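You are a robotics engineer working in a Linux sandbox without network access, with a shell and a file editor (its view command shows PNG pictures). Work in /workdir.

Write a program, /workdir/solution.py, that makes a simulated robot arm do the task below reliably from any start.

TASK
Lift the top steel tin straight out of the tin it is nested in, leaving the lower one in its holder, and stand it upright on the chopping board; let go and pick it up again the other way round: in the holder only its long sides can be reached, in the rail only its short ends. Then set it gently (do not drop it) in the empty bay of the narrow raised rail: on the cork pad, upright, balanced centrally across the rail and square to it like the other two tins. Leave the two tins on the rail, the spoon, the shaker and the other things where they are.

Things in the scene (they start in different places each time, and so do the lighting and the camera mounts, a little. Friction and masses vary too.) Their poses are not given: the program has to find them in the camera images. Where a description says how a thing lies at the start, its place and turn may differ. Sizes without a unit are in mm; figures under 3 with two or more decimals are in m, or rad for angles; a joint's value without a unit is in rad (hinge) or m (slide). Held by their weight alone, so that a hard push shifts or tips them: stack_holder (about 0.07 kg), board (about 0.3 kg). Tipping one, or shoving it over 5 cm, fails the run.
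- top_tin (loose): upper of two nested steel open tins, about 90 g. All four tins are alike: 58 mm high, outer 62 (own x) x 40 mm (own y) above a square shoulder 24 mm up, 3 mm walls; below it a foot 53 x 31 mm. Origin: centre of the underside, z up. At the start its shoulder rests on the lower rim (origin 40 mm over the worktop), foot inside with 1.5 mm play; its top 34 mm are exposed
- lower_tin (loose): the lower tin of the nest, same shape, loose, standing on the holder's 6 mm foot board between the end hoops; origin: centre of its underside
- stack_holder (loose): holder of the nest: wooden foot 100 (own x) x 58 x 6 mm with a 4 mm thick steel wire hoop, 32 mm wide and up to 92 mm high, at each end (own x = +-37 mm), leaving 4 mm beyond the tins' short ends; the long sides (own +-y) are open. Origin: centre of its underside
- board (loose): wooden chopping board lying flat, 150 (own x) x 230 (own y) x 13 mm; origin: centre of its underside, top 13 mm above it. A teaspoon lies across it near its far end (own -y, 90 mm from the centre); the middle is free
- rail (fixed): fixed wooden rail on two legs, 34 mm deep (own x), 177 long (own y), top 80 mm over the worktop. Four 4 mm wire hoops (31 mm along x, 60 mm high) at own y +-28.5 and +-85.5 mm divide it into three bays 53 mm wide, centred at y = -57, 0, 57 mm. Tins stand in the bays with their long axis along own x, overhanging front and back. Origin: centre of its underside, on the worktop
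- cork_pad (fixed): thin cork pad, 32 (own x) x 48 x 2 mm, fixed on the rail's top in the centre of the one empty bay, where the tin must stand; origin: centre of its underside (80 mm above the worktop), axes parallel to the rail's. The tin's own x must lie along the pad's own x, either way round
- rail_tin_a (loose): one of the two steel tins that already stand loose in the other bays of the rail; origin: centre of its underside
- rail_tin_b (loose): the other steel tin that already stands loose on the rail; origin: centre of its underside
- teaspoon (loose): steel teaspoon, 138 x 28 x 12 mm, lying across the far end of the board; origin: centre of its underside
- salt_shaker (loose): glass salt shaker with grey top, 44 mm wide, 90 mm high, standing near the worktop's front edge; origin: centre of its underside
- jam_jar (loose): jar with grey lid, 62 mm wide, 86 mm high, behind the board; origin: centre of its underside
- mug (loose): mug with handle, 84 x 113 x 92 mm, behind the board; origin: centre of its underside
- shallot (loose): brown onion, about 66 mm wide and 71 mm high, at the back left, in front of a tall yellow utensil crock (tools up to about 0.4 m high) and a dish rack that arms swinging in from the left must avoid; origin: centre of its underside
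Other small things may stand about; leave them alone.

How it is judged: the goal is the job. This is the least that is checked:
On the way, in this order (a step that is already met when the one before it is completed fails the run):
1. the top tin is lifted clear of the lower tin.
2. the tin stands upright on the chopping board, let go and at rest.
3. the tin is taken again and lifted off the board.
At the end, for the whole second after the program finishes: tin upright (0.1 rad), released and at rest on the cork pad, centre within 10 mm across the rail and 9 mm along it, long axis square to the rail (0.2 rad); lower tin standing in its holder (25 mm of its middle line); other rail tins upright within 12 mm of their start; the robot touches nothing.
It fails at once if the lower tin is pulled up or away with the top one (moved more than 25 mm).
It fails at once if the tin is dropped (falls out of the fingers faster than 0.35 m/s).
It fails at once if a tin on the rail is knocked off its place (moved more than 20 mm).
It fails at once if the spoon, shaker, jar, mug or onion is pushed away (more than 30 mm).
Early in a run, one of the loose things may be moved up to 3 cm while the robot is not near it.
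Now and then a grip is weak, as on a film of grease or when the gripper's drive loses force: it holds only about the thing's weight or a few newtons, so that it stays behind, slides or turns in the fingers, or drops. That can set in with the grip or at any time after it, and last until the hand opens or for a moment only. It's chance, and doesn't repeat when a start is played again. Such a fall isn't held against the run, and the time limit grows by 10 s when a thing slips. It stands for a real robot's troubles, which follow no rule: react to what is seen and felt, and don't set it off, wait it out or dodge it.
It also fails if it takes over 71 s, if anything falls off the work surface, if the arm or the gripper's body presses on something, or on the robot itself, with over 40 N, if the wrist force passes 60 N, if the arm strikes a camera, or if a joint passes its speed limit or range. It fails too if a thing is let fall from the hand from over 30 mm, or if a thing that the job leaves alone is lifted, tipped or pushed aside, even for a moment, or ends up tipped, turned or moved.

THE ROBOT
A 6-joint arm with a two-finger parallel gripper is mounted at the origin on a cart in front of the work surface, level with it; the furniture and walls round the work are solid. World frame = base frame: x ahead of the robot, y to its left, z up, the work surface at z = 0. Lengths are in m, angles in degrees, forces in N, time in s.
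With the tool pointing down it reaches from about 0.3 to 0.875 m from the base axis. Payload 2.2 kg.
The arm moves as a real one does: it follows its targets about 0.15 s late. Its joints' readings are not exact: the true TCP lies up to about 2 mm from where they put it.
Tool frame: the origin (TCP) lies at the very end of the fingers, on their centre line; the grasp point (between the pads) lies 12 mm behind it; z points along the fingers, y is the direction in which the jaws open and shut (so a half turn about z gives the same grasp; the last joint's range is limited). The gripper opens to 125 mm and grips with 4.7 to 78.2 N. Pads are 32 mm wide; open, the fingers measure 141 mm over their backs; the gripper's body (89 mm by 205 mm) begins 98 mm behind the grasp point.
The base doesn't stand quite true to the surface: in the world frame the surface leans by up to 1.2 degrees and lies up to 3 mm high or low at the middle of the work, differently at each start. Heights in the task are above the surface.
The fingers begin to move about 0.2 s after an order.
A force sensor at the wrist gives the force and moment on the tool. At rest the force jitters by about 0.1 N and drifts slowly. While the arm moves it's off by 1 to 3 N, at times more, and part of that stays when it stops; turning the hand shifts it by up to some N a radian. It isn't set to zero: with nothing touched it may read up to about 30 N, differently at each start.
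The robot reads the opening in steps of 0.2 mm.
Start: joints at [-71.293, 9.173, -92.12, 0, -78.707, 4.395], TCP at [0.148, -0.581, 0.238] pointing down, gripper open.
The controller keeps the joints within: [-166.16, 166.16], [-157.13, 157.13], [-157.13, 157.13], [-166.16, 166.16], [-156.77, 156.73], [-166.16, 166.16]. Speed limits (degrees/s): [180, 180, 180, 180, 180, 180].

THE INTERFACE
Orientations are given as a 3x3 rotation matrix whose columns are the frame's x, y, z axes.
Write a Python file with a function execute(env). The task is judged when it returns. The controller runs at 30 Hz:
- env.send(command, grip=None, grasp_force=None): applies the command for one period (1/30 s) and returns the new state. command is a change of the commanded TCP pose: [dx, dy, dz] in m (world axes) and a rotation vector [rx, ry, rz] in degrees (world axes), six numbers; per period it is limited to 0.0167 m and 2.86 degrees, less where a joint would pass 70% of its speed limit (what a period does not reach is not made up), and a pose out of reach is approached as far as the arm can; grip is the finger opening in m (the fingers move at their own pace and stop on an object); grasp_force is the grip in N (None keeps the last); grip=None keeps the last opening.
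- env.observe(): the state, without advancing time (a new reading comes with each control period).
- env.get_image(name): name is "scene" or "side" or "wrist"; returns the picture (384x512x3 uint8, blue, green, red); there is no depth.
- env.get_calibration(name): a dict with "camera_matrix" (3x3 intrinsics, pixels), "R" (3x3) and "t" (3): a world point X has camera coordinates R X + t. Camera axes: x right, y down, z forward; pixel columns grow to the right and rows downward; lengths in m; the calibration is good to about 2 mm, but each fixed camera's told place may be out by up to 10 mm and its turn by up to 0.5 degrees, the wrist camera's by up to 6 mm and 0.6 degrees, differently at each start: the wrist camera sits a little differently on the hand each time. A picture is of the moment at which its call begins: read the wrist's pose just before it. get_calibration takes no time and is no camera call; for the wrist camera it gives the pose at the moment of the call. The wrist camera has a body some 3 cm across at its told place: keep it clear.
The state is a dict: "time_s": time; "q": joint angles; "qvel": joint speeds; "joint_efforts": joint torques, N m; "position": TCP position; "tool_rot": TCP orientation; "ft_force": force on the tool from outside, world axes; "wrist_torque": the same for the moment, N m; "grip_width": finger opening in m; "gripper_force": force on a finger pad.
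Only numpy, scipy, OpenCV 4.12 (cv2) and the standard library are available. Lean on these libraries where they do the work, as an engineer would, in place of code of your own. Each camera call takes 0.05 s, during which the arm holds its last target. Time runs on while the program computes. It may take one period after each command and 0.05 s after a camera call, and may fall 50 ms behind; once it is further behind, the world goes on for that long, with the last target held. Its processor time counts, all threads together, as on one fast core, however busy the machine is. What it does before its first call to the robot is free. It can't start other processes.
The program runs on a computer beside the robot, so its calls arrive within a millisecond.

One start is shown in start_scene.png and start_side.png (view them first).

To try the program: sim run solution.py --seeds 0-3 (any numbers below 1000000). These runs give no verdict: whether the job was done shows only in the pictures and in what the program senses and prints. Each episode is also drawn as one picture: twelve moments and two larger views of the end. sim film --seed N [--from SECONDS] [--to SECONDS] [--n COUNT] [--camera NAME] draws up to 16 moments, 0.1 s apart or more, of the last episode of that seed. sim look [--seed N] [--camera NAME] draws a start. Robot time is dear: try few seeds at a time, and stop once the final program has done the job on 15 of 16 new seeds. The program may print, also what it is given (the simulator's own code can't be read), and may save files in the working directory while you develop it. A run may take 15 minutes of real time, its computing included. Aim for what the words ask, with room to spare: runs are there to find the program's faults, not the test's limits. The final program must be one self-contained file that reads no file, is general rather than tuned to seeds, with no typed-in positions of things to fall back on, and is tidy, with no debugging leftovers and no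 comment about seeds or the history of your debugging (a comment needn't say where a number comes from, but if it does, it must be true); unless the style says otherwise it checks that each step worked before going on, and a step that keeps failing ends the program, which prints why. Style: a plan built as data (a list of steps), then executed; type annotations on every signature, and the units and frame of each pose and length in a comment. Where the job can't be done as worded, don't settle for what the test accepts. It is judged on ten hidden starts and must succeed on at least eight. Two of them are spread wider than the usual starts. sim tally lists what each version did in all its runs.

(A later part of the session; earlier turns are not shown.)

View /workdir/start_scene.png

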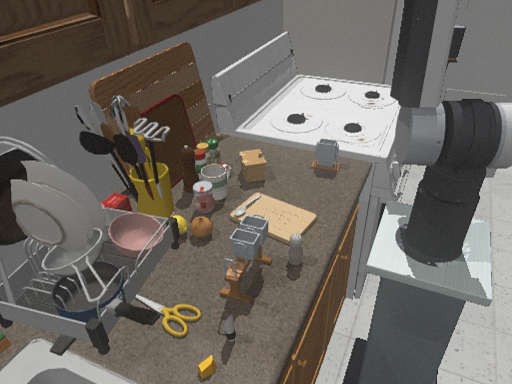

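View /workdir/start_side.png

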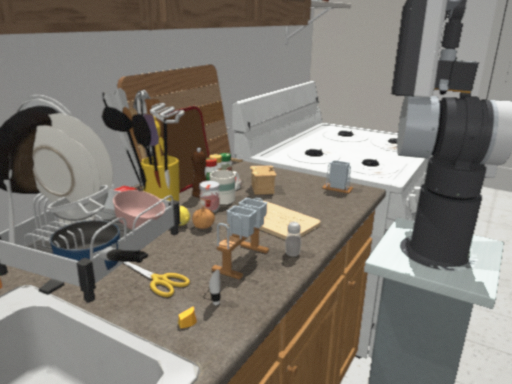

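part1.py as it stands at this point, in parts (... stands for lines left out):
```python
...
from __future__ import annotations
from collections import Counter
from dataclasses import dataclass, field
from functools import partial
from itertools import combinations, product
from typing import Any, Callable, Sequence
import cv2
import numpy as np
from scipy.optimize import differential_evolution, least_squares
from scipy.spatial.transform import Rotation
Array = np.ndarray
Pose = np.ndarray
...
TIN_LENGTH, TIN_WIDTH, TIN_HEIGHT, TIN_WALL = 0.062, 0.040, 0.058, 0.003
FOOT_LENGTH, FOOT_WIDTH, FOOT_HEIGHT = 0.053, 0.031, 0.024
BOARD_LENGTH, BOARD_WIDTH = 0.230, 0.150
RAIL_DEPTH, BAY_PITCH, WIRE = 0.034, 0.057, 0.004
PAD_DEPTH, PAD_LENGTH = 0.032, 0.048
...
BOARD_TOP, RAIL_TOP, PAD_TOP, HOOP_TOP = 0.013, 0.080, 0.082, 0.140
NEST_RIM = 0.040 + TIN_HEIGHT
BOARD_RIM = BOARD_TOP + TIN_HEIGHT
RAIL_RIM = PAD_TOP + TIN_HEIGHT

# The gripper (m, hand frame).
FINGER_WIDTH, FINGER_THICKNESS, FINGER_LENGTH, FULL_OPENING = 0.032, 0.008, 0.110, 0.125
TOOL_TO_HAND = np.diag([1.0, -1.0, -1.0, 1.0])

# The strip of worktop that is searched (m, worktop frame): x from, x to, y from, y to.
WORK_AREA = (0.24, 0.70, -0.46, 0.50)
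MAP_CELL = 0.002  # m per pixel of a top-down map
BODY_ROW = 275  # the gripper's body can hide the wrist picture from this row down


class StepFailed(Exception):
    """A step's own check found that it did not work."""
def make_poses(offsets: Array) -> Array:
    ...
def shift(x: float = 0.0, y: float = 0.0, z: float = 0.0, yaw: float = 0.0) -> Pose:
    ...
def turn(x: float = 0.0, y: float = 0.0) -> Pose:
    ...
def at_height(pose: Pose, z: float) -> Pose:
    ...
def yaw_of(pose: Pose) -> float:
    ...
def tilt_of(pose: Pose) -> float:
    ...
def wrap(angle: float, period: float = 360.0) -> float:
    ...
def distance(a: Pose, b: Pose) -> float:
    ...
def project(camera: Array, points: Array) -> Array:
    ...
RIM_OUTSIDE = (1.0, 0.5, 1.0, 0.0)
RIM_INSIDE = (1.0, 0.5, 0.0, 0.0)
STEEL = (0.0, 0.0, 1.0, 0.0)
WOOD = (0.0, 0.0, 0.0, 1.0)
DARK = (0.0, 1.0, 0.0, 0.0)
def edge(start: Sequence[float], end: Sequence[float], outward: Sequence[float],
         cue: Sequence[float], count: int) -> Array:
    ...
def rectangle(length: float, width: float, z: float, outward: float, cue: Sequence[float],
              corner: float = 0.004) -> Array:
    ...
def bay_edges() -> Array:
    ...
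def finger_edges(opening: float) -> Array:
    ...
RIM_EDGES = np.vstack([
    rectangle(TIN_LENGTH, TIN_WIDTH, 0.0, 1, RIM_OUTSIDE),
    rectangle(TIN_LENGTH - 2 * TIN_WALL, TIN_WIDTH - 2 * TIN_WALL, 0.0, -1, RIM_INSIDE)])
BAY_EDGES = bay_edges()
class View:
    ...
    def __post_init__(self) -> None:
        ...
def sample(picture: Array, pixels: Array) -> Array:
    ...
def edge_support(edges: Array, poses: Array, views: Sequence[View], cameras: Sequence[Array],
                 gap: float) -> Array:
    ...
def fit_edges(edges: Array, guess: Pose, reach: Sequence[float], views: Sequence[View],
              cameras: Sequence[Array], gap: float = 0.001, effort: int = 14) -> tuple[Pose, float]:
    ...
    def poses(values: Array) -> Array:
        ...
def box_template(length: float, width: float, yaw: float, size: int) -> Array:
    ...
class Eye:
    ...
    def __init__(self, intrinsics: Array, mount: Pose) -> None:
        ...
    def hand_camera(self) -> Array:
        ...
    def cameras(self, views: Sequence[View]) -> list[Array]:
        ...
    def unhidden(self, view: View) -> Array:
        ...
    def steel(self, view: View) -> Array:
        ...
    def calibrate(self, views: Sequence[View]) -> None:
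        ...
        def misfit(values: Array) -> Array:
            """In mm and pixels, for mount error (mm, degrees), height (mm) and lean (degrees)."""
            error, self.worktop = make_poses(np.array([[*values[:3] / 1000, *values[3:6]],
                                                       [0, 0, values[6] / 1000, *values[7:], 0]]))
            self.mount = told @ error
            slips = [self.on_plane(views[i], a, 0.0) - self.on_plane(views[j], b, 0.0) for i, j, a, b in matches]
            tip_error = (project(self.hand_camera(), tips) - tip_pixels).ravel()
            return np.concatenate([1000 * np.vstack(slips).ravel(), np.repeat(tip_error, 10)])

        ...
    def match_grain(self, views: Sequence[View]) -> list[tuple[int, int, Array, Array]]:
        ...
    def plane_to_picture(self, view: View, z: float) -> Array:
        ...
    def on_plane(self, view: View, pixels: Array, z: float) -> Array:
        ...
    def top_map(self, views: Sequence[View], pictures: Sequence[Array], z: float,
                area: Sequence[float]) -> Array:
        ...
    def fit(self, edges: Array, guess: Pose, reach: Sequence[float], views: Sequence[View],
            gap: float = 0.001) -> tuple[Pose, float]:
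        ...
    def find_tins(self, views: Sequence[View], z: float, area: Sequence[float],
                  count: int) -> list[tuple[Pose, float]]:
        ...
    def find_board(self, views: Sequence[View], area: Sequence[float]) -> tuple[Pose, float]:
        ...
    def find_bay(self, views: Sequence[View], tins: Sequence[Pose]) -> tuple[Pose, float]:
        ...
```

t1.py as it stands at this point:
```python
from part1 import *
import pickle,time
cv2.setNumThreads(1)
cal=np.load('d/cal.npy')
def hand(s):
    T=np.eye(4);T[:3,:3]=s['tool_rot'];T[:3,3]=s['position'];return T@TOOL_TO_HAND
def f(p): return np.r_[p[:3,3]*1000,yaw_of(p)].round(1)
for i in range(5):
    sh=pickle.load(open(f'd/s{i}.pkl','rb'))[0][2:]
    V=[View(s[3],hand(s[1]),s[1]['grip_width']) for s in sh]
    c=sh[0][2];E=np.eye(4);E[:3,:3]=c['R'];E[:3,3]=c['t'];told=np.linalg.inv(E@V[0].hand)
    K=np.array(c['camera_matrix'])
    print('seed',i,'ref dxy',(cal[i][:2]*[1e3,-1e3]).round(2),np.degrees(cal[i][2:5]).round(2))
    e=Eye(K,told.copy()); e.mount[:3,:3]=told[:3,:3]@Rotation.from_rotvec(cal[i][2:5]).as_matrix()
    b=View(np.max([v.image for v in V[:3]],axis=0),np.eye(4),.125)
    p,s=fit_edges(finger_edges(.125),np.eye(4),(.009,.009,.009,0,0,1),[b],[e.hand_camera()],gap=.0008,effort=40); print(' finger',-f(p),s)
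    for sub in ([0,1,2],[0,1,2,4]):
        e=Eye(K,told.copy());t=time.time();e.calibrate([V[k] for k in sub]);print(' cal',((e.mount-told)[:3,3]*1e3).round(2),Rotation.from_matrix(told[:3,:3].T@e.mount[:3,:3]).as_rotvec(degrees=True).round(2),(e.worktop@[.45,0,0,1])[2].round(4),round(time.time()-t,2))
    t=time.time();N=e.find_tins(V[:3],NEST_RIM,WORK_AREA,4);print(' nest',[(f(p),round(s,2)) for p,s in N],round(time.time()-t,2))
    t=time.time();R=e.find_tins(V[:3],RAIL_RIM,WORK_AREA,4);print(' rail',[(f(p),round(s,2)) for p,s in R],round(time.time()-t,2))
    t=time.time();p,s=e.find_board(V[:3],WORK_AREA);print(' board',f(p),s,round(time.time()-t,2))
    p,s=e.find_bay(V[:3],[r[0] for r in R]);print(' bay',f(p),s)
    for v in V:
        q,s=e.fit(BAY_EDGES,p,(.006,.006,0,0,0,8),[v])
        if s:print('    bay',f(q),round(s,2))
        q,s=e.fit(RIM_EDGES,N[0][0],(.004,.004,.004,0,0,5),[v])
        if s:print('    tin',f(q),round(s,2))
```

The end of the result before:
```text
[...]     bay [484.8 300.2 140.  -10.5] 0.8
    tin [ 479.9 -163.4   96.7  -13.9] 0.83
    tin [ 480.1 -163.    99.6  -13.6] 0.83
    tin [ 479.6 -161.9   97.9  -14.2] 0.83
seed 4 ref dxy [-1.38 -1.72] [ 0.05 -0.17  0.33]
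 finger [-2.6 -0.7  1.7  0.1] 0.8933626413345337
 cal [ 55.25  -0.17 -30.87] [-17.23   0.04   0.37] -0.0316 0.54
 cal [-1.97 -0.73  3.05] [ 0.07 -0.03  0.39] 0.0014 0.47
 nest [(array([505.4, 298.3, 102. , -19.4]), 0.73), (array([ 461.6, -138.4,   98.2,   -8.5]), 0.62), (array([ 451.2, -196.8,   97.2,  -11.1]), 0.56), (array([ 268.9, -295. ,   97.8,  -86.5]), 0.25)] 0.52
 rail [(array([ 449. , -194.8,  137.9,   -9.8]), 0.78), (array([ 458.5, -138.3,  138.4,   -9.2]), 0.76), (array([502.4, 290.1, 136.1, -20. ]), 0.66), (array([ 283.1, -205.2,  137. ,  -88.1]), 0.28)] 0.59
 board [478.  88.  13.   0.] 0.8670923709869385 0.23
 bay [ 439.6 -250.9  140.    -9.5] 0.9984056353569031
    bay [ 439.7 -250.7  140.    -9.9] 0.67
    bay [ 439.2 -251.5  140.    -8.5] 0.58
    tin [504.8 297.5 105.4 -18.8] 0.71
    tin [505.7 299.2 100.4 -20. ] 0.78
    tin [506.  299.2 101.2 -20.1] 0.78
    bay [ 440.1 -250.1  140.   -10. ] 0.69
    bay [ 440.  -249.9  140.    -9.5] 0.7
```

```bash
cd /workdir; python3 - <<'E'
s=open('part1.py').read()
s=s.replace("return np.concatenate([1000 * np.vstack(slips).ravel(), np.repeat(tip_error, 10)])","return np.concatenate([1000 * np.vstack(slips).ravel(), np.repeat(tip_error, 20), values / 5])")
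s=s.replace("WORK_AREA = (0.24, 0.70, -0.46, 0.50)","WORK_AREA = (0.26, 0.68, -0.44, 0.50)")
open('part1.py','w').write(s)
E
cat > part2.py <<'E'

# ---------------------------------------------------------------- moving

PERIOD = 1 / 30  # s
TRAVEL_SPEED, CARRY_SPEED, NEAR_SPEED, TOUCH_SPEED = 0.45, 0.30, 0.12, 0.007  # m/s, at the peak
TURN_SPEED, ACCELERATION = 80.0, 1.6  # degrees/s, m/s^2
GRIP_FORCE, TOUCH_FORCE, BUMP_FORCE = 18.0, 2.5, 9.0  # N
SETTLE_PERIODS = 8


class Arm:
    """Moves of the hand in the worktop frame, and the gripper."""

    def __init__(self, env: Any) -> None:
        self.env = env
        self.state = env.observe()
        self.target = self.in_world()  # the commanded hand pose, world frame
        self.held_width = 0.0  # m; zero while the hand is empty
        told = env.get_calibration("wrist")
        world_to_camera = np.vstack([np.c_[told["R"], told["t"]], [0, 0, 0, 1]])
        self.eye = Eye(np.array(told["camera_matrix"]), np.linalg.inv(world_to_camera @ self.target))

    def in_world(self) -> Pose:
        """The measured hand pose in the world frame."""
        return np.vstack([np.c_[self.state["tool_rot"], self.state["position"]], [0, 0, 0, 1]]) @ TOOL_TO_HAND

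    def pose(self) -> Pose:
        """The measured hand pose in the worktop frame."""
        return np.linalg.inv(self.eye.worktop) @ self.in_world()

    def force(self) -> Array:
        return np.array(self.state["ft_force"])

    def step(self, move: Array, spin: Array, **gripper: float) -> None:
        """One period: shift (m) and turn (degrees) the target in world axes, and mind the load."""
        self.state = self.env.send(np.r_[move, spin], **gripper)
        self.target[:3, 3] += move
        self.target[:3, :3] = Rotation.from_rotvec(spin, degrees=True).as_matrix() @ self.target[:3, :3]
        if self.held_width and self.state["grip_width"] < self.held_width - 0.005:
            self.held_width = 0.0
            raise StepFailed("the tin slipped out of the fingers")

    def wait(self, periods: int, **gripper: float) -> None:
        for _ in range(periods):
            self.step(np.zeros(3), np.zeros(3), **gripper)

    def settle(self) -> None:
        """Let the arm catch up, then count further moves from where it really is."""
        self.wait(SETTLE_PERIODS)
        self.target = self.in_world()

    def move(self, goal: Pose, speed: float = TRAVEL_SPEED, settle: bool = True, guarded: bool = False) -> None:
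        """Go straight to the goal. A guarded move backs off and fails if it meets something."""
        start, rest = np.linalg.inv(self.eye.worktop) @ self.target, self.force()
        goal = self.eye.worktop @ goal
        move = goal[:3, 3] - self.target[:3, 3]
        spin = Rotation.from_matrix(goal[:3, :3] @ self.target[:3, :3].T).as_rotvec(degrees=True)
        length = np.linalg.norm(move)
        duration = max(1.5 * length / speed, np.sqrt(6 * length / ACCELERATION),
                       1.5 * np.linalg.norm(spin) / TURN_SPEED, 0.15)
        phase = np.linspace(0.0, 1.0, int(np.ceil(duration / PERIOD)) + 1)
        for share in np.diff(phase ** 2 * (3 - 2 * phase)):
            self.step(share * move, share * spin)
            if guarded and np.linalg.norm(self.force() - rest) > BUMP_FORCE:
                self.step(self.in_world()[:3, 3] - self.target[:3, 3], np.zeros(3))
                self.move(start, NEAR_SPEED)
                raise StepFailed("the hand met something on its way")
        if settle:
            self.settle()

    def move_exactly(self, goal: Pose, speed: float = TRAVEL_SPEED) -> None:
        """Go to the goal and take out the error that is left."""
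        self.move(goal, speed)
        if np.linalg.norm(self.pose()[:3, 3] - goal[:3, 3]) > 0.0015:
            self.move(goal, speed)

    def rise_to(self, z: float, speed: float = TRAVEL_SPEED) -> None:
        """Go straight up until the finger ends are at least at height z (m)."""
        here = np.linalg.inv(self.eye.worktop) @ self.target
        if here[2, 3] < z - 0.003:
            self.move(at_height(here, z), speed, settle=False)

    def touch_down(self, depth: float) -> bool:
        """Creep down by at most depth (m) until something bears the load; tell whether it did."""
        down = -self.eye.worktop[:3, 2] * TOUCH_SPEED * PERIOD
        forces = [self.force()[2]]
        for _ in range(round(depth / (TOUCH_SPEED * PERIOD))):
            self.step(down, np.zeros(3))
            forces.append(self.force()[2])
            if forces[-1] - np.median(forces[-15:]) > TOUCH_FORCE:
                self.step(-3 * down, np.zeros(3))
                self.wait(3)
                return True
        return False

    def set_opening(self, opening: float) -> None:
        """Order an opening (m) without waiting for it."""
        self.held_width = 0.0
        self.wait(1, grip=opening)

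    def await_opening(self, opening: float) -> None:
        """Open or close the empty fingers to an opening (m)."""
        self.set_opening(opening)
        for _ in range(60):
            if abs(self.state["grip_width"] - opening) < 0.002:
                return
            self.wait(1)
        raise StepFailed("the fingers did not reach the ordered opening")

    def close_on(self, width: float) -> None:
        """Grip, and check that a thing of this width (m) is between the pads."""
        widths = []
        for _ in range(60):
            self.wait(1, grip=0.0, grasp_force=GRIP_FORCE)
            widths.append(self.state["grip_width"])
            if len(widths) > 10 and np.ptp(widths[-4:]) < 0.0003:
                break
        if abs(widths[-1] - width) > 0.003:
            raise StepFailed(f"the fingers closed to {widths[-1]:.4f} m instead of {width:.4f} m")
        self.held_width = widths[-1]

    def look(self) -> View:
        self.state = self.env.observe()
        return View(self.env.get_image("wrist"), self.in_world(), self.state["grip_width"])


# ---------------------------------------------------------------- the job

GRIP_DEPTH = 0.023  # m from the rim down to the finger ends
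FINGER_ROOM = 0.012  # m between each open pad and the tin
TEST_LIFT = 0.012  # m; less than the depth of the foot in the nest
SLIP_LIMIT = 0.003  # m of sliding in the fingers that counts as a weak grip
CREEP = 0.005  # m above the expected surface at which a tin is slowed to a creep
SAFE_HEIGHT = HOOP_TOP + 0.035  # m; finger ends above everything in the work area
LOW_CLEARANCE, RAIL_CLEARANCE = 0.115, HOOP_TOP + 0.018  # m; a carried tin's underside
GOOD_SUPPORT = 0.45  # least edge support at which a thing counts as seen

# Hand poses from which the work area is surveyed (x, y, z in m, yaw in degrees), and others
# for a second try. Their different yaws are what reveals the camera's mount.
SURVEYS = (
    (shift(0.37, -0.22, 0.30, -30), shift(0.39, 0.02, 0.26, 0), shift(0.37, 0.25, 0.30, 30)),
    (shift(0.43, 0.30, 0.33, 10), shift(0.33, 0.00, 0.33, -10), shift(0.43, -0.26, 0.33, -35)),
)


@dataclass
class Job:
    """The robot and what it knows. Poses are in the worktop frame, except grip."""
    arm: Arm
    survey: list[View] = field(default_factory=list)
    board: Pose | None = None  # middle of the board's top, x along it
    nest: Pose | None = None  # the top tin while it sits in the nest
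    bay: Pose | None = None
    tin: Pose | None = None  # the top tin, where it was last known to be
    grip: Pose | None = None  # the held tin, hand frame


def around(pose: Pose, reach: float) -> tuple[float, float, float, float]:
    """The square area that extends reach (m) from a pose."""
    x, y = pose[:2, 3]
    return x - reach, x + reach, y - reach, y + reach


def facing(pose: Pose, yaw: float) -> Pose:
    """The pose, or the pose half turned, whichever heads nearer to yaw (degrees)."""
    return pose if abs(wrap(yaw_of(pose) - yaw)) <= 90 else pose @ shift(yaw=180)


def bearing(pose: Pose) -> float:
    """Direction of a pose from the robot's base (degrees): the hand's yaw with the wrist at mid range."""
    return float(np.degrees(np.arctan2(pose[1, 3], pose[0, 3])))


def hand_in_bay(job: Job) -> Pose:
    """The hand pose that holds a tin standing in the bay by its short ends."""
    return facing(job.bay @ shift(z=-GRIP_DEPTH, yaw=90), bearing(job.bay))


def survey(job: Job) -> None:
    """Look over the work area, calibrate, and find the rail, the nest and the board."""
    arm, eye = job.arm, job.arm.eye
    for pose in SURVEYS[bool(job.survey)]:
        arm.move(pose)
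        job.survey.append(arm.look())
    eye.calibrate(job.survey)
    on_rail = [tin for tin, support in eye.find_tins(job.survey, RAIL_RIM, WORK_AREA, 4) if support > GOOD_SUPPORT]
    job.bay, cork = eye.find_bay(job.survey, on_rail)
    if cork < 0.5:
        raise StepFailed("no rail with an empty bay was found")
    nests = [tin for tin, support in eye.find_tins(job.survey, NEST_RIM, WORK_AREA, 4)
             if support > GOOD_SUPPORT and distance(tin, job.bay) > 3 * BAY_PITCH]
    if not nests:
        raise StepFailed("the nested tins were not found")
    job.board, match = eye.find_board(job.survey, WORK_AREA)
    if match < 0.5:
        raise StepFailed("the chopping board was not found")
    job.tin = job.nest = at_height(nests[0], NEST_RIM)


def measure_tin(job: Job, grasp: Pose) -> None:
    """Measure the standing tin from two close views, ending above it. grasp: hand in the tin frame."""
    arm, eye, rim = job.arm, job.arm.eye, job.tin[2, 3]
    heading = yaw_of(job.tin @ grasp)
    arm.rise_to(SAFE_HEIGHT)
    arm.move(at_height(job.tin @ grasp @ shift(x=-0.05), SAFE_HEIGHT))
    views = [arm.look()]
    found = eye.find_tins(views, rim, around(job.tin, 0.075), 1)
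    if not found or found[0][1] < GOOD_SUPPORT or distance(found[0][0], job.tin) > 0.045:
        raise StepFailed("the tin is not where it was expected")
    tin = facing(at_height(found[0][0], rim) @ grasp, heading) @ np.linalg.inv(grasp)
    arm.move(at_height(tin @ grasp, rim + 0.035))
    views.append(arm.look())
    tin, _ = eye.fit(RIM_EDGES, tin, (0.003, 0.003, 0.005, 0, 0, 4), views)
    job.tin, support = eye.fit(RIM_EDGES, tin, (0.003, 0.003, 0, 0, 0, 2), views[1:])
    if support < GOOD_SUPPORT:
        raise StepFailed("the tin's rim cannot be made out from close by")


def measure_grip(job: Job) -> View:
    """See how the tin sits in the fingers: the pads leave it free to slide and to turn about y."""
    view, camera = job.arm.look(), job.arm.eye.hand_camera()
    along = shift(yaw=90 * round(yaw_of(job.grip) / 90))  # the tin's axes when it hangs square
    grip, edges = job.grip @ along.T, RIM_EDGES.copy()
    edges[:, :3], edges[:, 3:6] = edges[:, :3] @ along[:3, :3].T, edges[:, 3:6] @ along[:3, :3].T
    fitted, support = fit_edges(edges, grip, (0.003, 0.0015, 0.005, 0, 4, 0), [view], [camera])
    if support < GOOD_SUPPORT or abs(fitted[2, 3] - grip[2, 3]) > SLIP_LIMIT:
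        wide, wide_support = fit_edges(edges, shift(z=GRIP_DEPTH / 2), (0.008, 0, GRIP_DEPTH / 2 + 0.003, 0, 25, 0),
                                       [view], [camera], effort=50)
        if wide_support > support:
            fitted, support = wide, wide_support
    if support > GOOD_SUPPORT:
        job.grip = fitted @ along
    return view


def let_go(job: Job, width: float) -> None:
    """Open the fingers from a tin of this width (m) and rise clear of it."""
    job.arm.await_opening(width + 2 * FINGER_ROOM)
    job.arm.move(shift(z=GRIP_DEPTH + 0.035) @ job.arm.pose(), CARRY_SPEED)


def take(job: Job, by_ends: bool) -> None:
    """Grip the standing tin by its long sides or short ends, and prove the grip with a small lift."""
    arm, width = job.arm, TIN_LENGTH if by_ends else TIN_WIDTH
    grasp = shift(z=-GRIP_DEPTH, yaw=90 * by_ends)  # hand in the tin frame
    heading = yaw_of(hand_in_bay(job)) if by_ends else bearing(job.tin)
    job.tin = facing(job.tin @ grasp, heading) @ np.linalg.inv(grasp)
    arm.set_opening(width + 2 * FINGER_ROOM)
    measure_tin(job, grasp)
    hand = job.tin @ grasp
    arm.move(shift(z=GRIP_DEPTH + 0.008) @ hand, NEAR_SPEED, settle=False)
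    arm.move(hand, NEAR_SPEED, guarded=True)
    try:
        arm.close_on(width)
        job.grip = np.linalg.inv(grasp)
        measure_grip(job)
        seated = job.grip
        arm.move(shift(z=TEST_LIFT) @ arm.pose(), NEAR_SPEED / 2)
        measure_grip(job)
        slide = seated[2, 3] - job.grip[2, 3]
        if slide > SLIP_LIMIT:
            arm.move(hand, NEAR_SPEED / 2)
            raise StepFailed("the grip is weak: the tin slid in the fingers")
    except StepFailed:
        let_go(job, width)
        raise


def carry(job: Job, place: Pose) -> None:
    """Lift the tin straight up and bring it above the place (a tin pose), clear of all between."""
    arm = job.arm
    path = np.linspace(arm.pose()[:2, 3], place[:2, 3], 20)
    near_rail = np.linalg.norm(path - job.bay[:2, 3], axis=1).min() < 2 * BAY_PITCH + TIN_LENGTH
    rim = (RAIL_CLEARANCE if near_rail else LOW_CLEARANCE) + TIN_HEIGHT
    arm.rise_to(rim - job.grip[2, 3], CARRY_SPEED)
    arm.wait(3)
    measure_grip(job)
    arm.rise_to(rim - job.grip[2, 3], CARRY_SPEED)
    arm.move(hand_for(job, at_height(place, rim)), CARRY_SPEED)


def hand_for(job: Job, tin: Pose) -> Pose:
    """The hand pose that puts the held tin at this pose; a tilt within the noise is not followed."""
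    grip = job.grip
    if tilt_of(grip) < 4.0:
        grip = shift(*grip[:3, 3], 90 * round(yaw_of(grip) / 90))
    return tin @ np.linalg.inv(grip)


def set_down(job: Job, place: Pose) -> None:
    """Lower the tin from above the place (a tin pose) until it stands, and let go."""
    arm, width = job.arm, job.arm.held_width
    arm.move_exactly(at_height(hand_for(job, place), arm.pose()[2, 3]))
    arm.move(hand_for(job, shift(z=0.025) @ place), NEAR_SPEED * 1.5, guarded=True)
    measure_grip(job)
    arm.move(hand_for(job, shift(z=CREEP) @ place), NEAR_SPEED / 2, guarded=True)
    touched = arm.touch_down(2 * CREEP)
    if not touched:
        measure_grip(job)
    job.tin = arm.pose() @ job.grip
    if not touched and abs(job.tin[2, 3] - place[2, 3]) > CREEP + 0.002:
        raise StepFailed("the tin found nothing to stand on")
    job.tin = place
    let_go(job, width)


def stand_on_board(job: Job) -> None:
    """Stand the held tin in the free middle of the board."""
    eye, held = job.arm.eye, job.arm.pose() @ job.grip

    def spot() -> Pose:
        return facing(job.board @ shift(x=-0.01, z=TIN_HEIGHT), yaw_of(held))

    carry(job, spot())
    view = measure_grip(job)
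    board, match = eye.find_board([view], around(job.board, 0.17))
    if match > 0.3 and 0.012 < distance(board, job.board) < 0.05:
        job.board = board
    set_down(job, spot())


def measure_bay(job: Job) -> None:
    """Measure the empty bay with the camera straight above it."""
    arm = job.arm
    arm.rise_to(SAFE_HEIGHT)
    arm.move(at_height(hand_in_bay(job) @ shift(*-arm.eye.mount[:2, 3]), SAFE_HEIGHT + 0.005))
    bay, support = arm.eye.fit(BAY_EDGES, job.bay, (0.008, 0.008, 0, 0, 0, 8), [arm.look()])
    if support < GOOD_SUPPORT:
        raise StepFailed("the empty bay cannot be made out from close by")
    job.bay = bay


def set_in_bay(job: Job) -> None:
    """Stand the held tin on the cork pad."""
    place = facing(job.bay, yaw_of(job.arm.pose() @ job.grip))
    carry(job, place)
    measure_grip(job)
    set_down(job, place)


def is_in_bay(job: Job, tin: Pose) -> bool:
    """Whether a standing tin is well centred in the bay and square to it."""
    error = np.linalg.inv(job.bay) @ tin
    return bool(abs(error[:3, 3]).max() < 0.006 and abs(wrap(yaw_of(error), 180.0)) < 6.0)


def check_result(job: Job) -> None:
    """See that the tin stands properly in the bay."""
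    job.tin, support = job.arm.eye.fit(RIM_EDGES, job.tin, (0.008, 0.008, 0, 0, 0, 10), [job.arm.look()])
    if support < GOOD_SUPPORT or not is_in_bay(job, job.tin):
        raise StepFailed("the tin does not stand properly in the bay")


@dataclass(frozen=True)
class Step:
    name: str
    action: Callable[[Job], None]


PLAN = [
    Step("survey the worktop", survey),
    Step("take the tin by its long sides", partial(take, by_ends=False)),
    Step("stand it on the board", stand_on_board),
    Step("measure the bay", measure_bay),
    Step("take the tin by its short ends", partial(take, by_ends=True)),
    Step("set it in the bay", set_in_bay),
    Step("check the result", check_result),
]


def execute(env: Any) -> None:
    cv2.setNumThreads(1)
    job = Job(Arm(env))
    for step in PLAN:
        try:
            step.action(job)
        except StepFailed as why:
            print(step.name, why)
            return
E
cat > dev.py <<'E'

# ======== development only
import pickle as _pk, os as _os, time as _time
_exec=execute
def _f(p): return None if p is None else np.r_[p[:3,3]*1000,yaw_of(p),tilt_of(p)].round(1).tolist()
class _Env:
    def __init__(s,e): s.e=e; s.log=[]
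    def send(s,*a,**k): r=s.e.send(*a,**k); s.log.append(r); return r
    def __getattr__(s,n): return getattr(s.e,n)
_G={'views':[],'out':[]}
def _p(*a):
    print('%5.1f'%_G['env'].observe()['time_s'],*a)
def _wrap(obj,name,show):
    g=obj if isinstance(obj,dict) else None
    fn=g[name] if g is not None else getattr(obj,name)
    def w(*a,**k):
        r=fn(*a,**k); show(r,*a,**k); return r
    if g is not None: g[name]=w
    else: setattr(obj,name,w)
_wrap(globals(),'fit_edges',lambda r,e,g,*a,**k:(_G['views'] and len(_G['views'])>3 and _p('   fit',len(e),_f(r[0]),round(r[1],2))))
_wrap(Arm,'look',lambda r,a:(_G['views'].append((r.image,r.hand,r.opening,a.state['time_s'])),_G.__setitem__('arm',a)))
_wrap(Arm,'touch_down',lambda r,a,*x:_p('  touch',r,_f(a.pose())))
_wrap(Arm,'close_on',lambda r,a,*x:_p('  closed',round(a.held_width,4),round(a.state['gripper_force'],1),_f(a.pose())))
_wrap(Eye,'calibrate',lambda r,e,*x:_p('  cal',_f(e.mount),_f(e.worktop)))
_wrap(Eye,'find_board',lambda r,*x:_p('  board',_f(r[0]),round(r[1],2)))
_wrap(Eye,'find_bay',lambda r,*x:_p('  bay',_f(r[0]),round(r[1],2)))
_wrap(Eye,'find_tins',lambda r,*x:_p('  tins',[(_f(p)[:4],round(s,2)) for p,s in r]))
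def execute(env):
    e=_Env(env);_G['env']=e
    c=env.get_calibration('wrist');s0=env.observe()
    try: _exec(e)
    finally:
        i=0
        while _os.path.exists(f'd/r{i}.pkl'): i+=1
        a=_G['arm'];_pk.dump((_G['views'],e.log,c,s0,a.eye.mount,a.eye.worktop,a.eye.neutral),open(f'd/r{i}.pkl','wb'));print('saved',i)
E
cat > mk.sh <<'E'
cat part1.py part2.py > solution.py; cat solution.py dev.py > trial.py
E
sh mk.sh; sim run trial.py --seeds 0,23 || true
```

```text
seed 0: ran (32.45 s, 0.93 s of it while the program computed)
  peaks (forces smoothed over 0.04 s; joint_speed as a share of its limit): {'wrist_N': 4.56, 'joint_speed': 0.37}
  printed:
      4.5   cal [83.8, -7.7, 199.2, -90.1, 165.5] [0.0, 0.0, -0.8, 0.0, 0.6]
      4.8   tins [([450.4, 279.2, 137.8, 5.5], 0.83), ([438.9, 392.5, 138.0, 5.5], 0.77), ([282.7, 453.0, 136.1, -89.1], 0.32), ([270.8, 494.1, 138.4, 2.5], 0.23)]
      4.8   bay [444.6, 335.8, 140.0, 5.8, 0.0] 1.0
      5.1   tins [([463.6, -234.9, 97.5, 11.6], 0.75), ([441.5, 405.2, 101.2, 6.0], 0.62), ([454.2, 276.1, 94.1, 5.5], 0.53), ([262.5, -329.2, 94.5, -85.7], 0.23)]
      5.2   board [470.0, 112.0, 13.0, 0.0, 0.0] 0.84
      7.3    fit 84 [463.9, -235.2, 97.6, 12.4, 0.0] 0.69
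      7.3   tins [([463.9, -235.2, 97.6, 12.4], 0.69)]
      8.1    fit 84 [464.1, -235.2, 97.2, 11.6, 0.0] 0.62
      8.1    fit 84 [464.0, -235.2, 97.2, 11.5, 0.0] 0.57
      9.6   closed 0.04 18.0 [464.8, -235.3, 74.2, 11.5, 0.1]
      9.6    fit 84 [-1.3, 0.3, 21.7, 0.0, 0.3] 0.63
     10.2    fit 84 [-1.7, 0.3, 21.1, 0.0, 1.3] 0.66
     10.9    fit 84 [-1.5, 0.3, 21.6, 0.0, 0.8] 0.65
     12.9    fit 84 [-1.2, 0.3, 21.3, 0.0, 2.6] 0.71
     13.0   board [472.0, 110.0, 13.0, 0.0, 0.0] 0.56
     14.4    fit 84 [-1.1, 0.4, 21.3, 0.0, 2.0] 0.74
     16.4   touch True [460.8, 111.6, 47.2, 0.0, 0.0]
     20.2    fit 80 [445.3, 335.2, 140.0, 6.0, 0.0] 0.84
     21.4    fit 84 [460.3, 109.8, 69.1, 0.3, 0.0] 0.81
     21.4   tins [([460.3, 109.8, 69.1, 0.3], 0.81)]
     22.3    fit 84 [460.2, 110.2, 69.2, 0.3, 0.0] 0.72
     22.3    fit 84 [460.3, 110.4, 69.2, 0.8, 0.0] 0.65
     23.8   closed 0.0621 17.9 [460.5, 110.5, 45.9, 90.8, 0.0]
     23.8    fit 84 [-1.0, 0.3, 21.9, 0.0, 1.2] 0.67
     24.4    fit 84 [-0.7, 0.3, 22.5, 0.0, 1.0] 0.68
     25.3    fit 84 [-0.4, 0.1, 23.3, 0.0, 0.5] 0.68
     26.8    fit 84 [-0.6, 0.2, 22.2, 0.0, 1.7] 0.69
     28.0    fit 84 [-0.2, 0.3, 22.9, 0.0, 0.3] 0.66
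     30.0   touch True [445.4, 335.1, 115.1, 96.0, 0.0]
     31.1    fit 84 [445.0, 335.6, 140.0, 5.4, 0.0] 0.67
    saved 1
seed 23: ran (31.22 s, 0.8 s of it while the program computed)
  peaks (forces smoothed over 0.04 s; joint_speed as a share of its limit): {'wrist_N': 3.4, 'joint_speed': 0.5}
  printed:
      4.6   cal [81.8, -10.4, 196.2, -89.8, 165.6] [0.0, 0.0, -2.1, 0.0, 0.7]
      4.8   tins [([423.4, -264.3, 138.4, -8.3], 0.85), ([431.4, -207.9, 137.4, -8.3], 0.82), ([286.7, 437.0, 142.7, -90.6], 0.33), ([285.0, 496.0, 140.0, -90.4], 0.25)]
      4.8   bay [439.4, -151.4, 140.0, -8.1, 0.0] 0.84
      5.0   tins [([406.6, 309.0, 97.1, -17.8], 0.82), ([425.7, -261.0, 96.0, -8.6], 0.5), ([434.2, -202.1, 100.1, -6.7], 0.49), ([256.1, -374.3, 99.0, -5.4], 0.23)]
      5.1   board [466.0, 66.0, 13.0, 6.0, 0.0] 0.86
      6.3    fit 84 [406.5, 310.1, 96.8, -17.9, 0.0] 0.85
      6.3   tins [([406.5, 310.1, 96.8, -17.9], 0.85)]
      7.2    fit 84 [406.5, 309.9, 97.6, -18.0, 0.0] 0.81
      7.2    fit 84 [406.4, 309.7, 97.6, -17.7, 0.0] 0.8
      8.6   closed 0.04 18.0 [406.7, 310.2, 74.4, -17.7, 0.1]
      8.7    fit 84 [-0.1, -0.2, 23.3, 0.0, 0.7] 0.81
      9.3    fit 84 [-0.6, -0.1, 22.4, 0.0, 0.0] 0.83
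      9.9    fit 84 [-0.2, -0.2, 23.0, 0.0, 0.2] 0.83
     11.5    fit 84 [-0.6, 0.1, 21.4, 0.0, 2.0] 0.82
     11.6   board [468.0, 66.0, 13.0, 6.0, 0.0] 0.57
     13.0    fit 84 [-0.5, 0.1, 21.3, 0.0, 2.2] 0.81
     15.0   touch True [456.4, 64.8, 47.1, 6.0, 0.0]
     18.9    fit 80 [440.9, -150.9, 140.0, -8.6, 0.0] 0.71
     20.1    fit 84 [457.6, 66.0, 68.5, 5.9, 0.0] 0.83
     20.1   tins [([457.6, 66.0, 68.5, 5.9], 0.83)]
     21.0    fit 84 [457.5, 65.8, 70.2, -174.0, 0.0] 0.81
     21.0    fit 84 [457.4, 66.0, 70.2, -173.9, 0.0] 0.82
     22.5   closed 0.0619 18.0 [457.1, 65.6, 46.5, -83.9, 0.0]
     22.5    fit 84 [-1.5, 0.0, 21.4, 0.0, 2.2] 0.86
     23.1    fit 84 [-1.2, -0.0, 21.9, 0.0, 2.0] 0.86
     24.0    fit 84 [-1.2, 0.1, 22.0, 0.0, 2.2] 0.87
     25.4    fit 84 [-1.4, -0.1, 21.6, 0.0, 2.1] 0.87
     26.7    fit 84 [-1.4, -0.1, 21.6, 0.0, 2.1] 0.87
     28.8   touch True [440.5, -152.2, 115.4, -98.6, 0.0]
     29.9    fit 84 [440.5, -152.0, 140.0, 171.5, 0.0] 0.84
    saved 0
seed 0 drawn, picture: /workdir/pics/film_8_0.png
seed 23 drawn, picture: /workdir/pics/film_8_23.png
2 run
```

View /workdir/pics/film_8_0.png

```bash
cd /workdir; cat > pl.py <<'E'
import pickle,sys,numpy as np
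v,log,*_=pickle.load(open(f'd/r{sys.argv[1]}.pkl','rb'))
a,b=float(sys.argv[2]),float(sys.argv[3]);k=int(sys.argv[4]) if len(sys.argv)>4 else 1
for s in [s for s in log if a<=s['time_s']<=b][::k]: print('%.2f'%s['time_s'],(s['position']*1e3).round(1),s['ft_force'].round(1),round(s['grip_width']*1e3,1),round(s['gripper_force'],1))
E
python3 pl.py 1 8.6 10.3 2; python3 pl.py 1 15 18.5 2
cat > vw.py <<'E'
import pickle,sys,numpy as np,cv2
v=pickle.load(open(f'd/r{sys.argv[1]}.pkl','rb'))[0][int(sys.argv[2]) if len(sys.argv)>2 else 0:][:20]
ims=[cv2.putText(x[0][:320].copy(),'%.1f'%x[3],(5,20),0,.7,(0,255,255),2) for x in v]
while len(ims)%4: ims.append(ims[0]*0)
cv2.imwrite('d/m.png',np.vstack([np.hstack(ims[i:i+4]) for i in range(0,len(ims),4)]))
E
python3 vw.py 0
```

View /workdir/d/m.png

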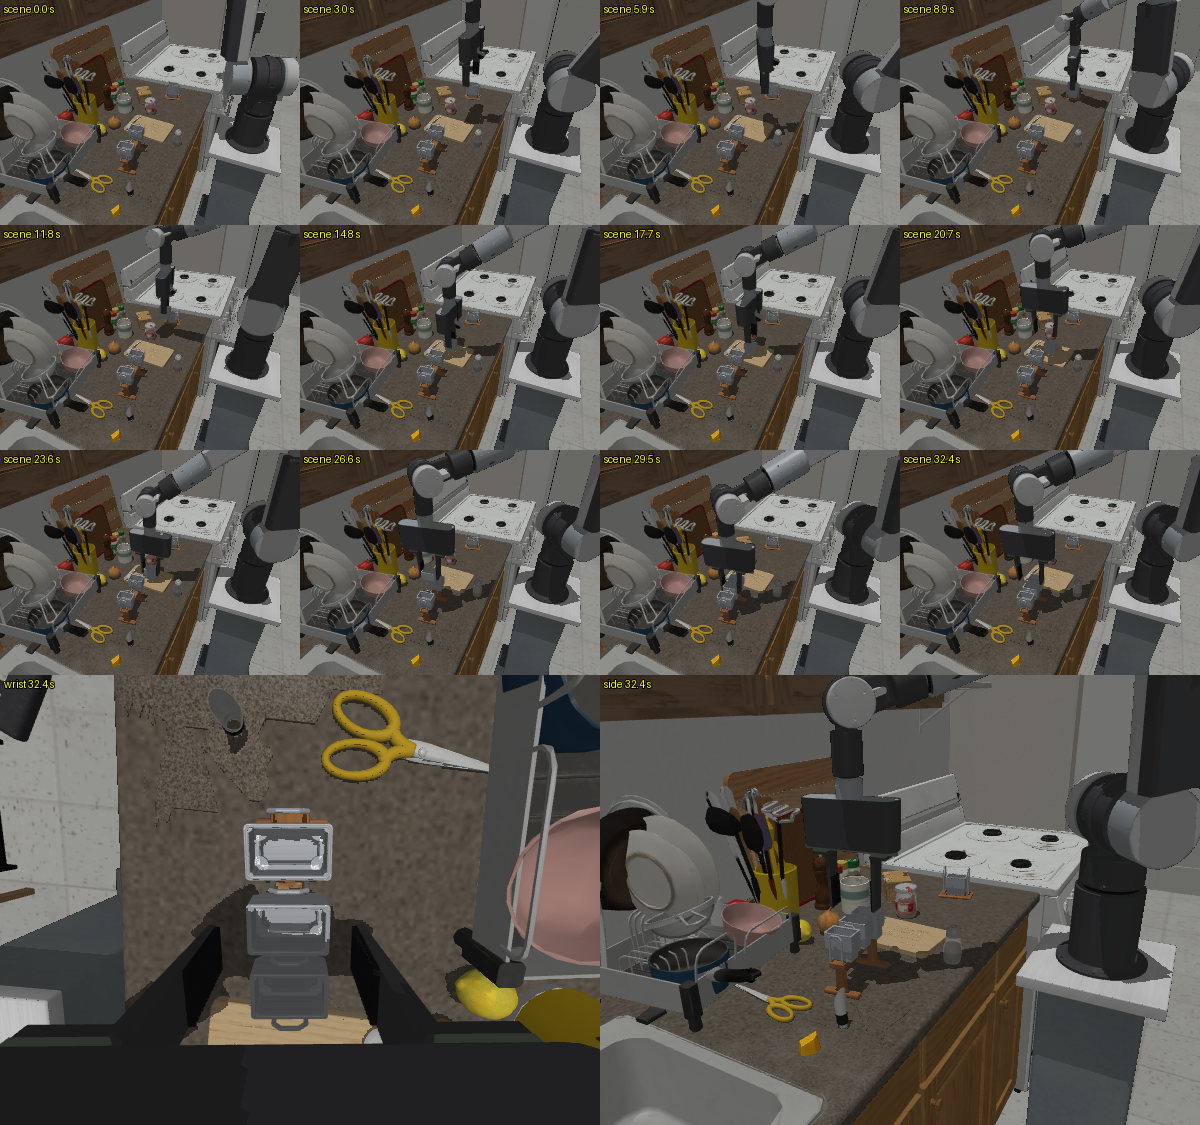

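```text
8.62 [ 464.5 -236.1  100.3] [ -4.4   1.2 -12.1] 64.0 0.0
8.68 [ 465.8 -236.6   96.5] [ -4.    1.4 -11.7] 64.0 0.0
8.75 [ 465.6 -236.5   90.1] [ -3.3   2.3 -11.4] 64.0 0.0
8.82 [ 464.7 -236.    82.5] [ -4.4   2.4 -13.5] 64.0 0.0
8.88 [ 463.7 -235.6   75.8] [ -4.7   2.1 -13.6] 64.0 0.0
8.95 [ 463.  -235.3   71.8] [ -5.8   1.7 -13.6] 64.0 0.0
9.02 [ 463.6 -235.6   70.6] [ -4.7   2.  -12.4] 64.0 0.0
9.08 [ 464.5 -235.9   70.8] [ -4.7   1.7 -11.9] 64.0 0.0
9.15 [ 464.7 -236.    70.8] [ -4.3   1.9 -12.1] 64.0 0.0
9.22 [ 464.5 -236.    70.7] [ -4.8   1.8 -12.3] 64.0 0.0
9.28 [ 464.8 -236.1   70.9] [ -4.3   2.  -12. ] 64.0 0.0
9.35 [ 464.7 -236.1   70.7] [ -4.3   2.  -12.3] 60.9 0.0
9.42 [ 464.7 -236.    70.7] [ -4.5   2.1 -12.2] 46.9 0.0
9.48 [ 464.8 -236.1   70.8] [ -4.2   2.1 -11.4] 40.0 18.0
9.55 [ 464.8 -236.1   70.8] [ -4.3   2.2 -12.2] 40.0 18.0
9.67 [ 464.8 -236.1   70.8] [ -4.5   1.9 -11.5] 40.0 18.0
9.73 [ 464.8 -236.1   70.8] [ -4.3   2.1 -11.7] 40.0 18.0
9.80 [ 463.8 -235.7   71.1] [ -4.2   2.1 -13.7] 40.0 18.0
9.87 [ 462.2 -235.    73.1] [ -5.4   2.1 -14. ] 40.0 18.0
9.93 [ 462.8 -235.2   76.8] [ -5.4   2.7 -13.5] 40.0 18.0
10.00 [ 464.4 -235.9   80.2] [ -4.1   2.6 -12.8] 40.0 18.0
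10.07 [ 464.9 -236.1   81.6] [ -4.2   2.2 -12.9] 40.0 18.0
10.13 [ 464.5 -235.9   81.8] [ -4.3   2.3 -13.6] 40.0 18.0
10.25 [ 464.2 -235.8   81.8] [ -4.7   2.2 -13. ] 40.0 18.0
15.00 [459.9 110.6  56.2] [ -4.3   3.1 -13.8] 40.0 18.0
15.07 [459.8 110.5  54.7] [ -4.3   3.5 -13.3] 40.0 18.0
15.13 [460.1 110.6  54.2] [ -4.5   3.6 -13.2] 40.0 18.0
15.20 [460.5 110.7  54.3] [ -4.    3.2 -12.9] 40.0 18.0
15.27 [460.5 110.8  54.3] [ -4.    3.3 -13. ] 40.0 18.0
15.33 [460.6 110.8  54.3] [ -4.2   3.4 -13.2] 40.0 18.0
15.40 [460.9 110.9  54.2] [ -3.9   3.4 -12.7] 40.0 18.0
15.47 [460.7 110.8  53.7] [ -4.    3.3 -13. ] 40.0 18.0
15.53 [460.4 110.7  53. ] [ -4.3   3.2 -13.2] 40.0 18.0
15.60 [460.3 110.7  52.4] [ -3.9   3.  -13. ] 40.0 18.0
15.67 [460.3 110.7  52. ] [ -3.6   3.4 -13.3] 40.0 18.0
15.73 [460.4 110.7  51.5] [ -3.6   3.6 -13. ] 40.0 18.0
15.80 [460.4 110.7  51. ] [ -3.9   3.6 -13.1] 40.0 18.0
15.87 [460.4 110.7  50.6] [ -3.9   3.7 -13.2] 40.0 18.0
15.93 [460.4 110.7  50.1] [ -3.8   3.6 -13.1] 40.0 18.0
16.00 [460.4 110.7  49.6] [ -3.9   3.5 -12.9] 40.0 18.0
16.07 [460.3 110.8  49.2] [ -3.7   3.3 -13.1] 40.0 18.0
16.13 [460.3 110.9  48.7] [ -4.    3.5 -13.2] 40.0 18.0
16.20 [460.3 110.9  48.2] [ -4.    3.3 -13.4] 40.0 18.0
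16.27 [460.3 110.9  47.8] [ -3.9   3.1 -13. ] 40.0 18.0
16.33 [460.6 111.   47.6] [ -3.8   3.3 -12.4] 40.0 18.0
16.40 [460.8 111.1  47.5] [-4.6  3.5 -9.7] 40.0 18.0
16.47 [460.8 111.   47.5] [ -4.3   3.4 -10.3] 40.0 18.0
16.53 [460.9 111.1  47.6] [-4.3  3.4 -9.8] 40.0 18.0
16.60 [460.8 111.   47.5] [ -4.1   3.4 -10. ] 40.0 18.0
16.67 [460.7 111.1  47.4] [ -3.7   3.7 -11.8] 43.1 0.0
16.73 [460.  110.8  47. ] [ -4.3   3.6 -12.3] 56.3 0.0
16.80 [460.  110.8  47. ] [ -3.9   3.5 -12.1] 62.1 0.0
16.87 [460.1 110.8  47. ] [ -3.8   3.5 -12.2] 63.4 0.0
16.93 [459.7 110.7  47.1] [ -2.5   3.4 -13.3] 63.8 0.0
17.00 [457.2 109.9  49.7] [ -4.6   2.9 -14. ] 64.0 0.0
17.07 [456.3 109.7  57.1] [ -4.7   1.9 -14. ] 64.0 0.0
17.13 [458.3 110.4  68.7] [ -3.9   4.1 -10.6] 64.0 0.0
17.20 [459.9 111.   81. ] [ -3.1   2.7 -12.1] 64.0 0.0
17.27 [460.4 111.2  91.6] [ -4.1   3.1 -10.6] 64.0 0.0
17.33 [461.  111.4  99.4] [ -3.8   3.4 -11.1] 64.0 0.0
17.40 [461.  111.5 103. ] [ -4.    3.5 -11.2] 64.0 0.0
17.47 [459.8 111.1 103.6] [ -3.9   3.1 -12.3] 64.0 0.0
17.53 [458.9 110.8 103.4] [ -4.1   3.5 -13.2] 64.0 0.0
17.60 [458.7 110.7 103.6] [ -4.1   3.4 -12.8] 64.0 0.0
17.67 [458.4 110.3 104.3] [ -4.2   3.7 -13.4] 64.0 0.0
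17.73 [457.5 109.8 108. ] [ -4.9   3.8 -14.2] 64.0 0.0
17.80 [457.8 109.7 116. ] [ -3.7   3.  -12.8] 64.0 0.0
17.87 [459.1 109.8 127.7] [ -3.3   4.5 -13. ] 64.0 0.0
17.93 [460.  110.  140.6] [ -4.2   4.4 -11.5] 64.0 0.0
18.00 [460.6 110.  153.3] [ -5.1   4.4 -12.5] 64.0 0.0
18.07 [461.2 110.1 164.4] [ -4.3   4.4 -10.9] 64.0 0.0
18.13 [461.8 110.1 172.3] [ -4.8   3.3 -10.7] 64.0 0.0
18.20 [461.4 110.  175.5] [ -4.1   2.9 -11.8] 64.0 0.0
18.27 [460.2 109.7 175.8] [ -4.1   2.5 -12.4] 64.0 0.0
18.33 [459.2 110.8 175.7] [ -4.    2.5 -11.8] 64.0 0.0
18.40 [459.2 113.4 176.4] [ -3.9   3.1 -11.8] 64.0 0.0
18.47 [458.9 116.7 176.7] [ -4.1   2.5 -13.1] 64.0 0.0
```

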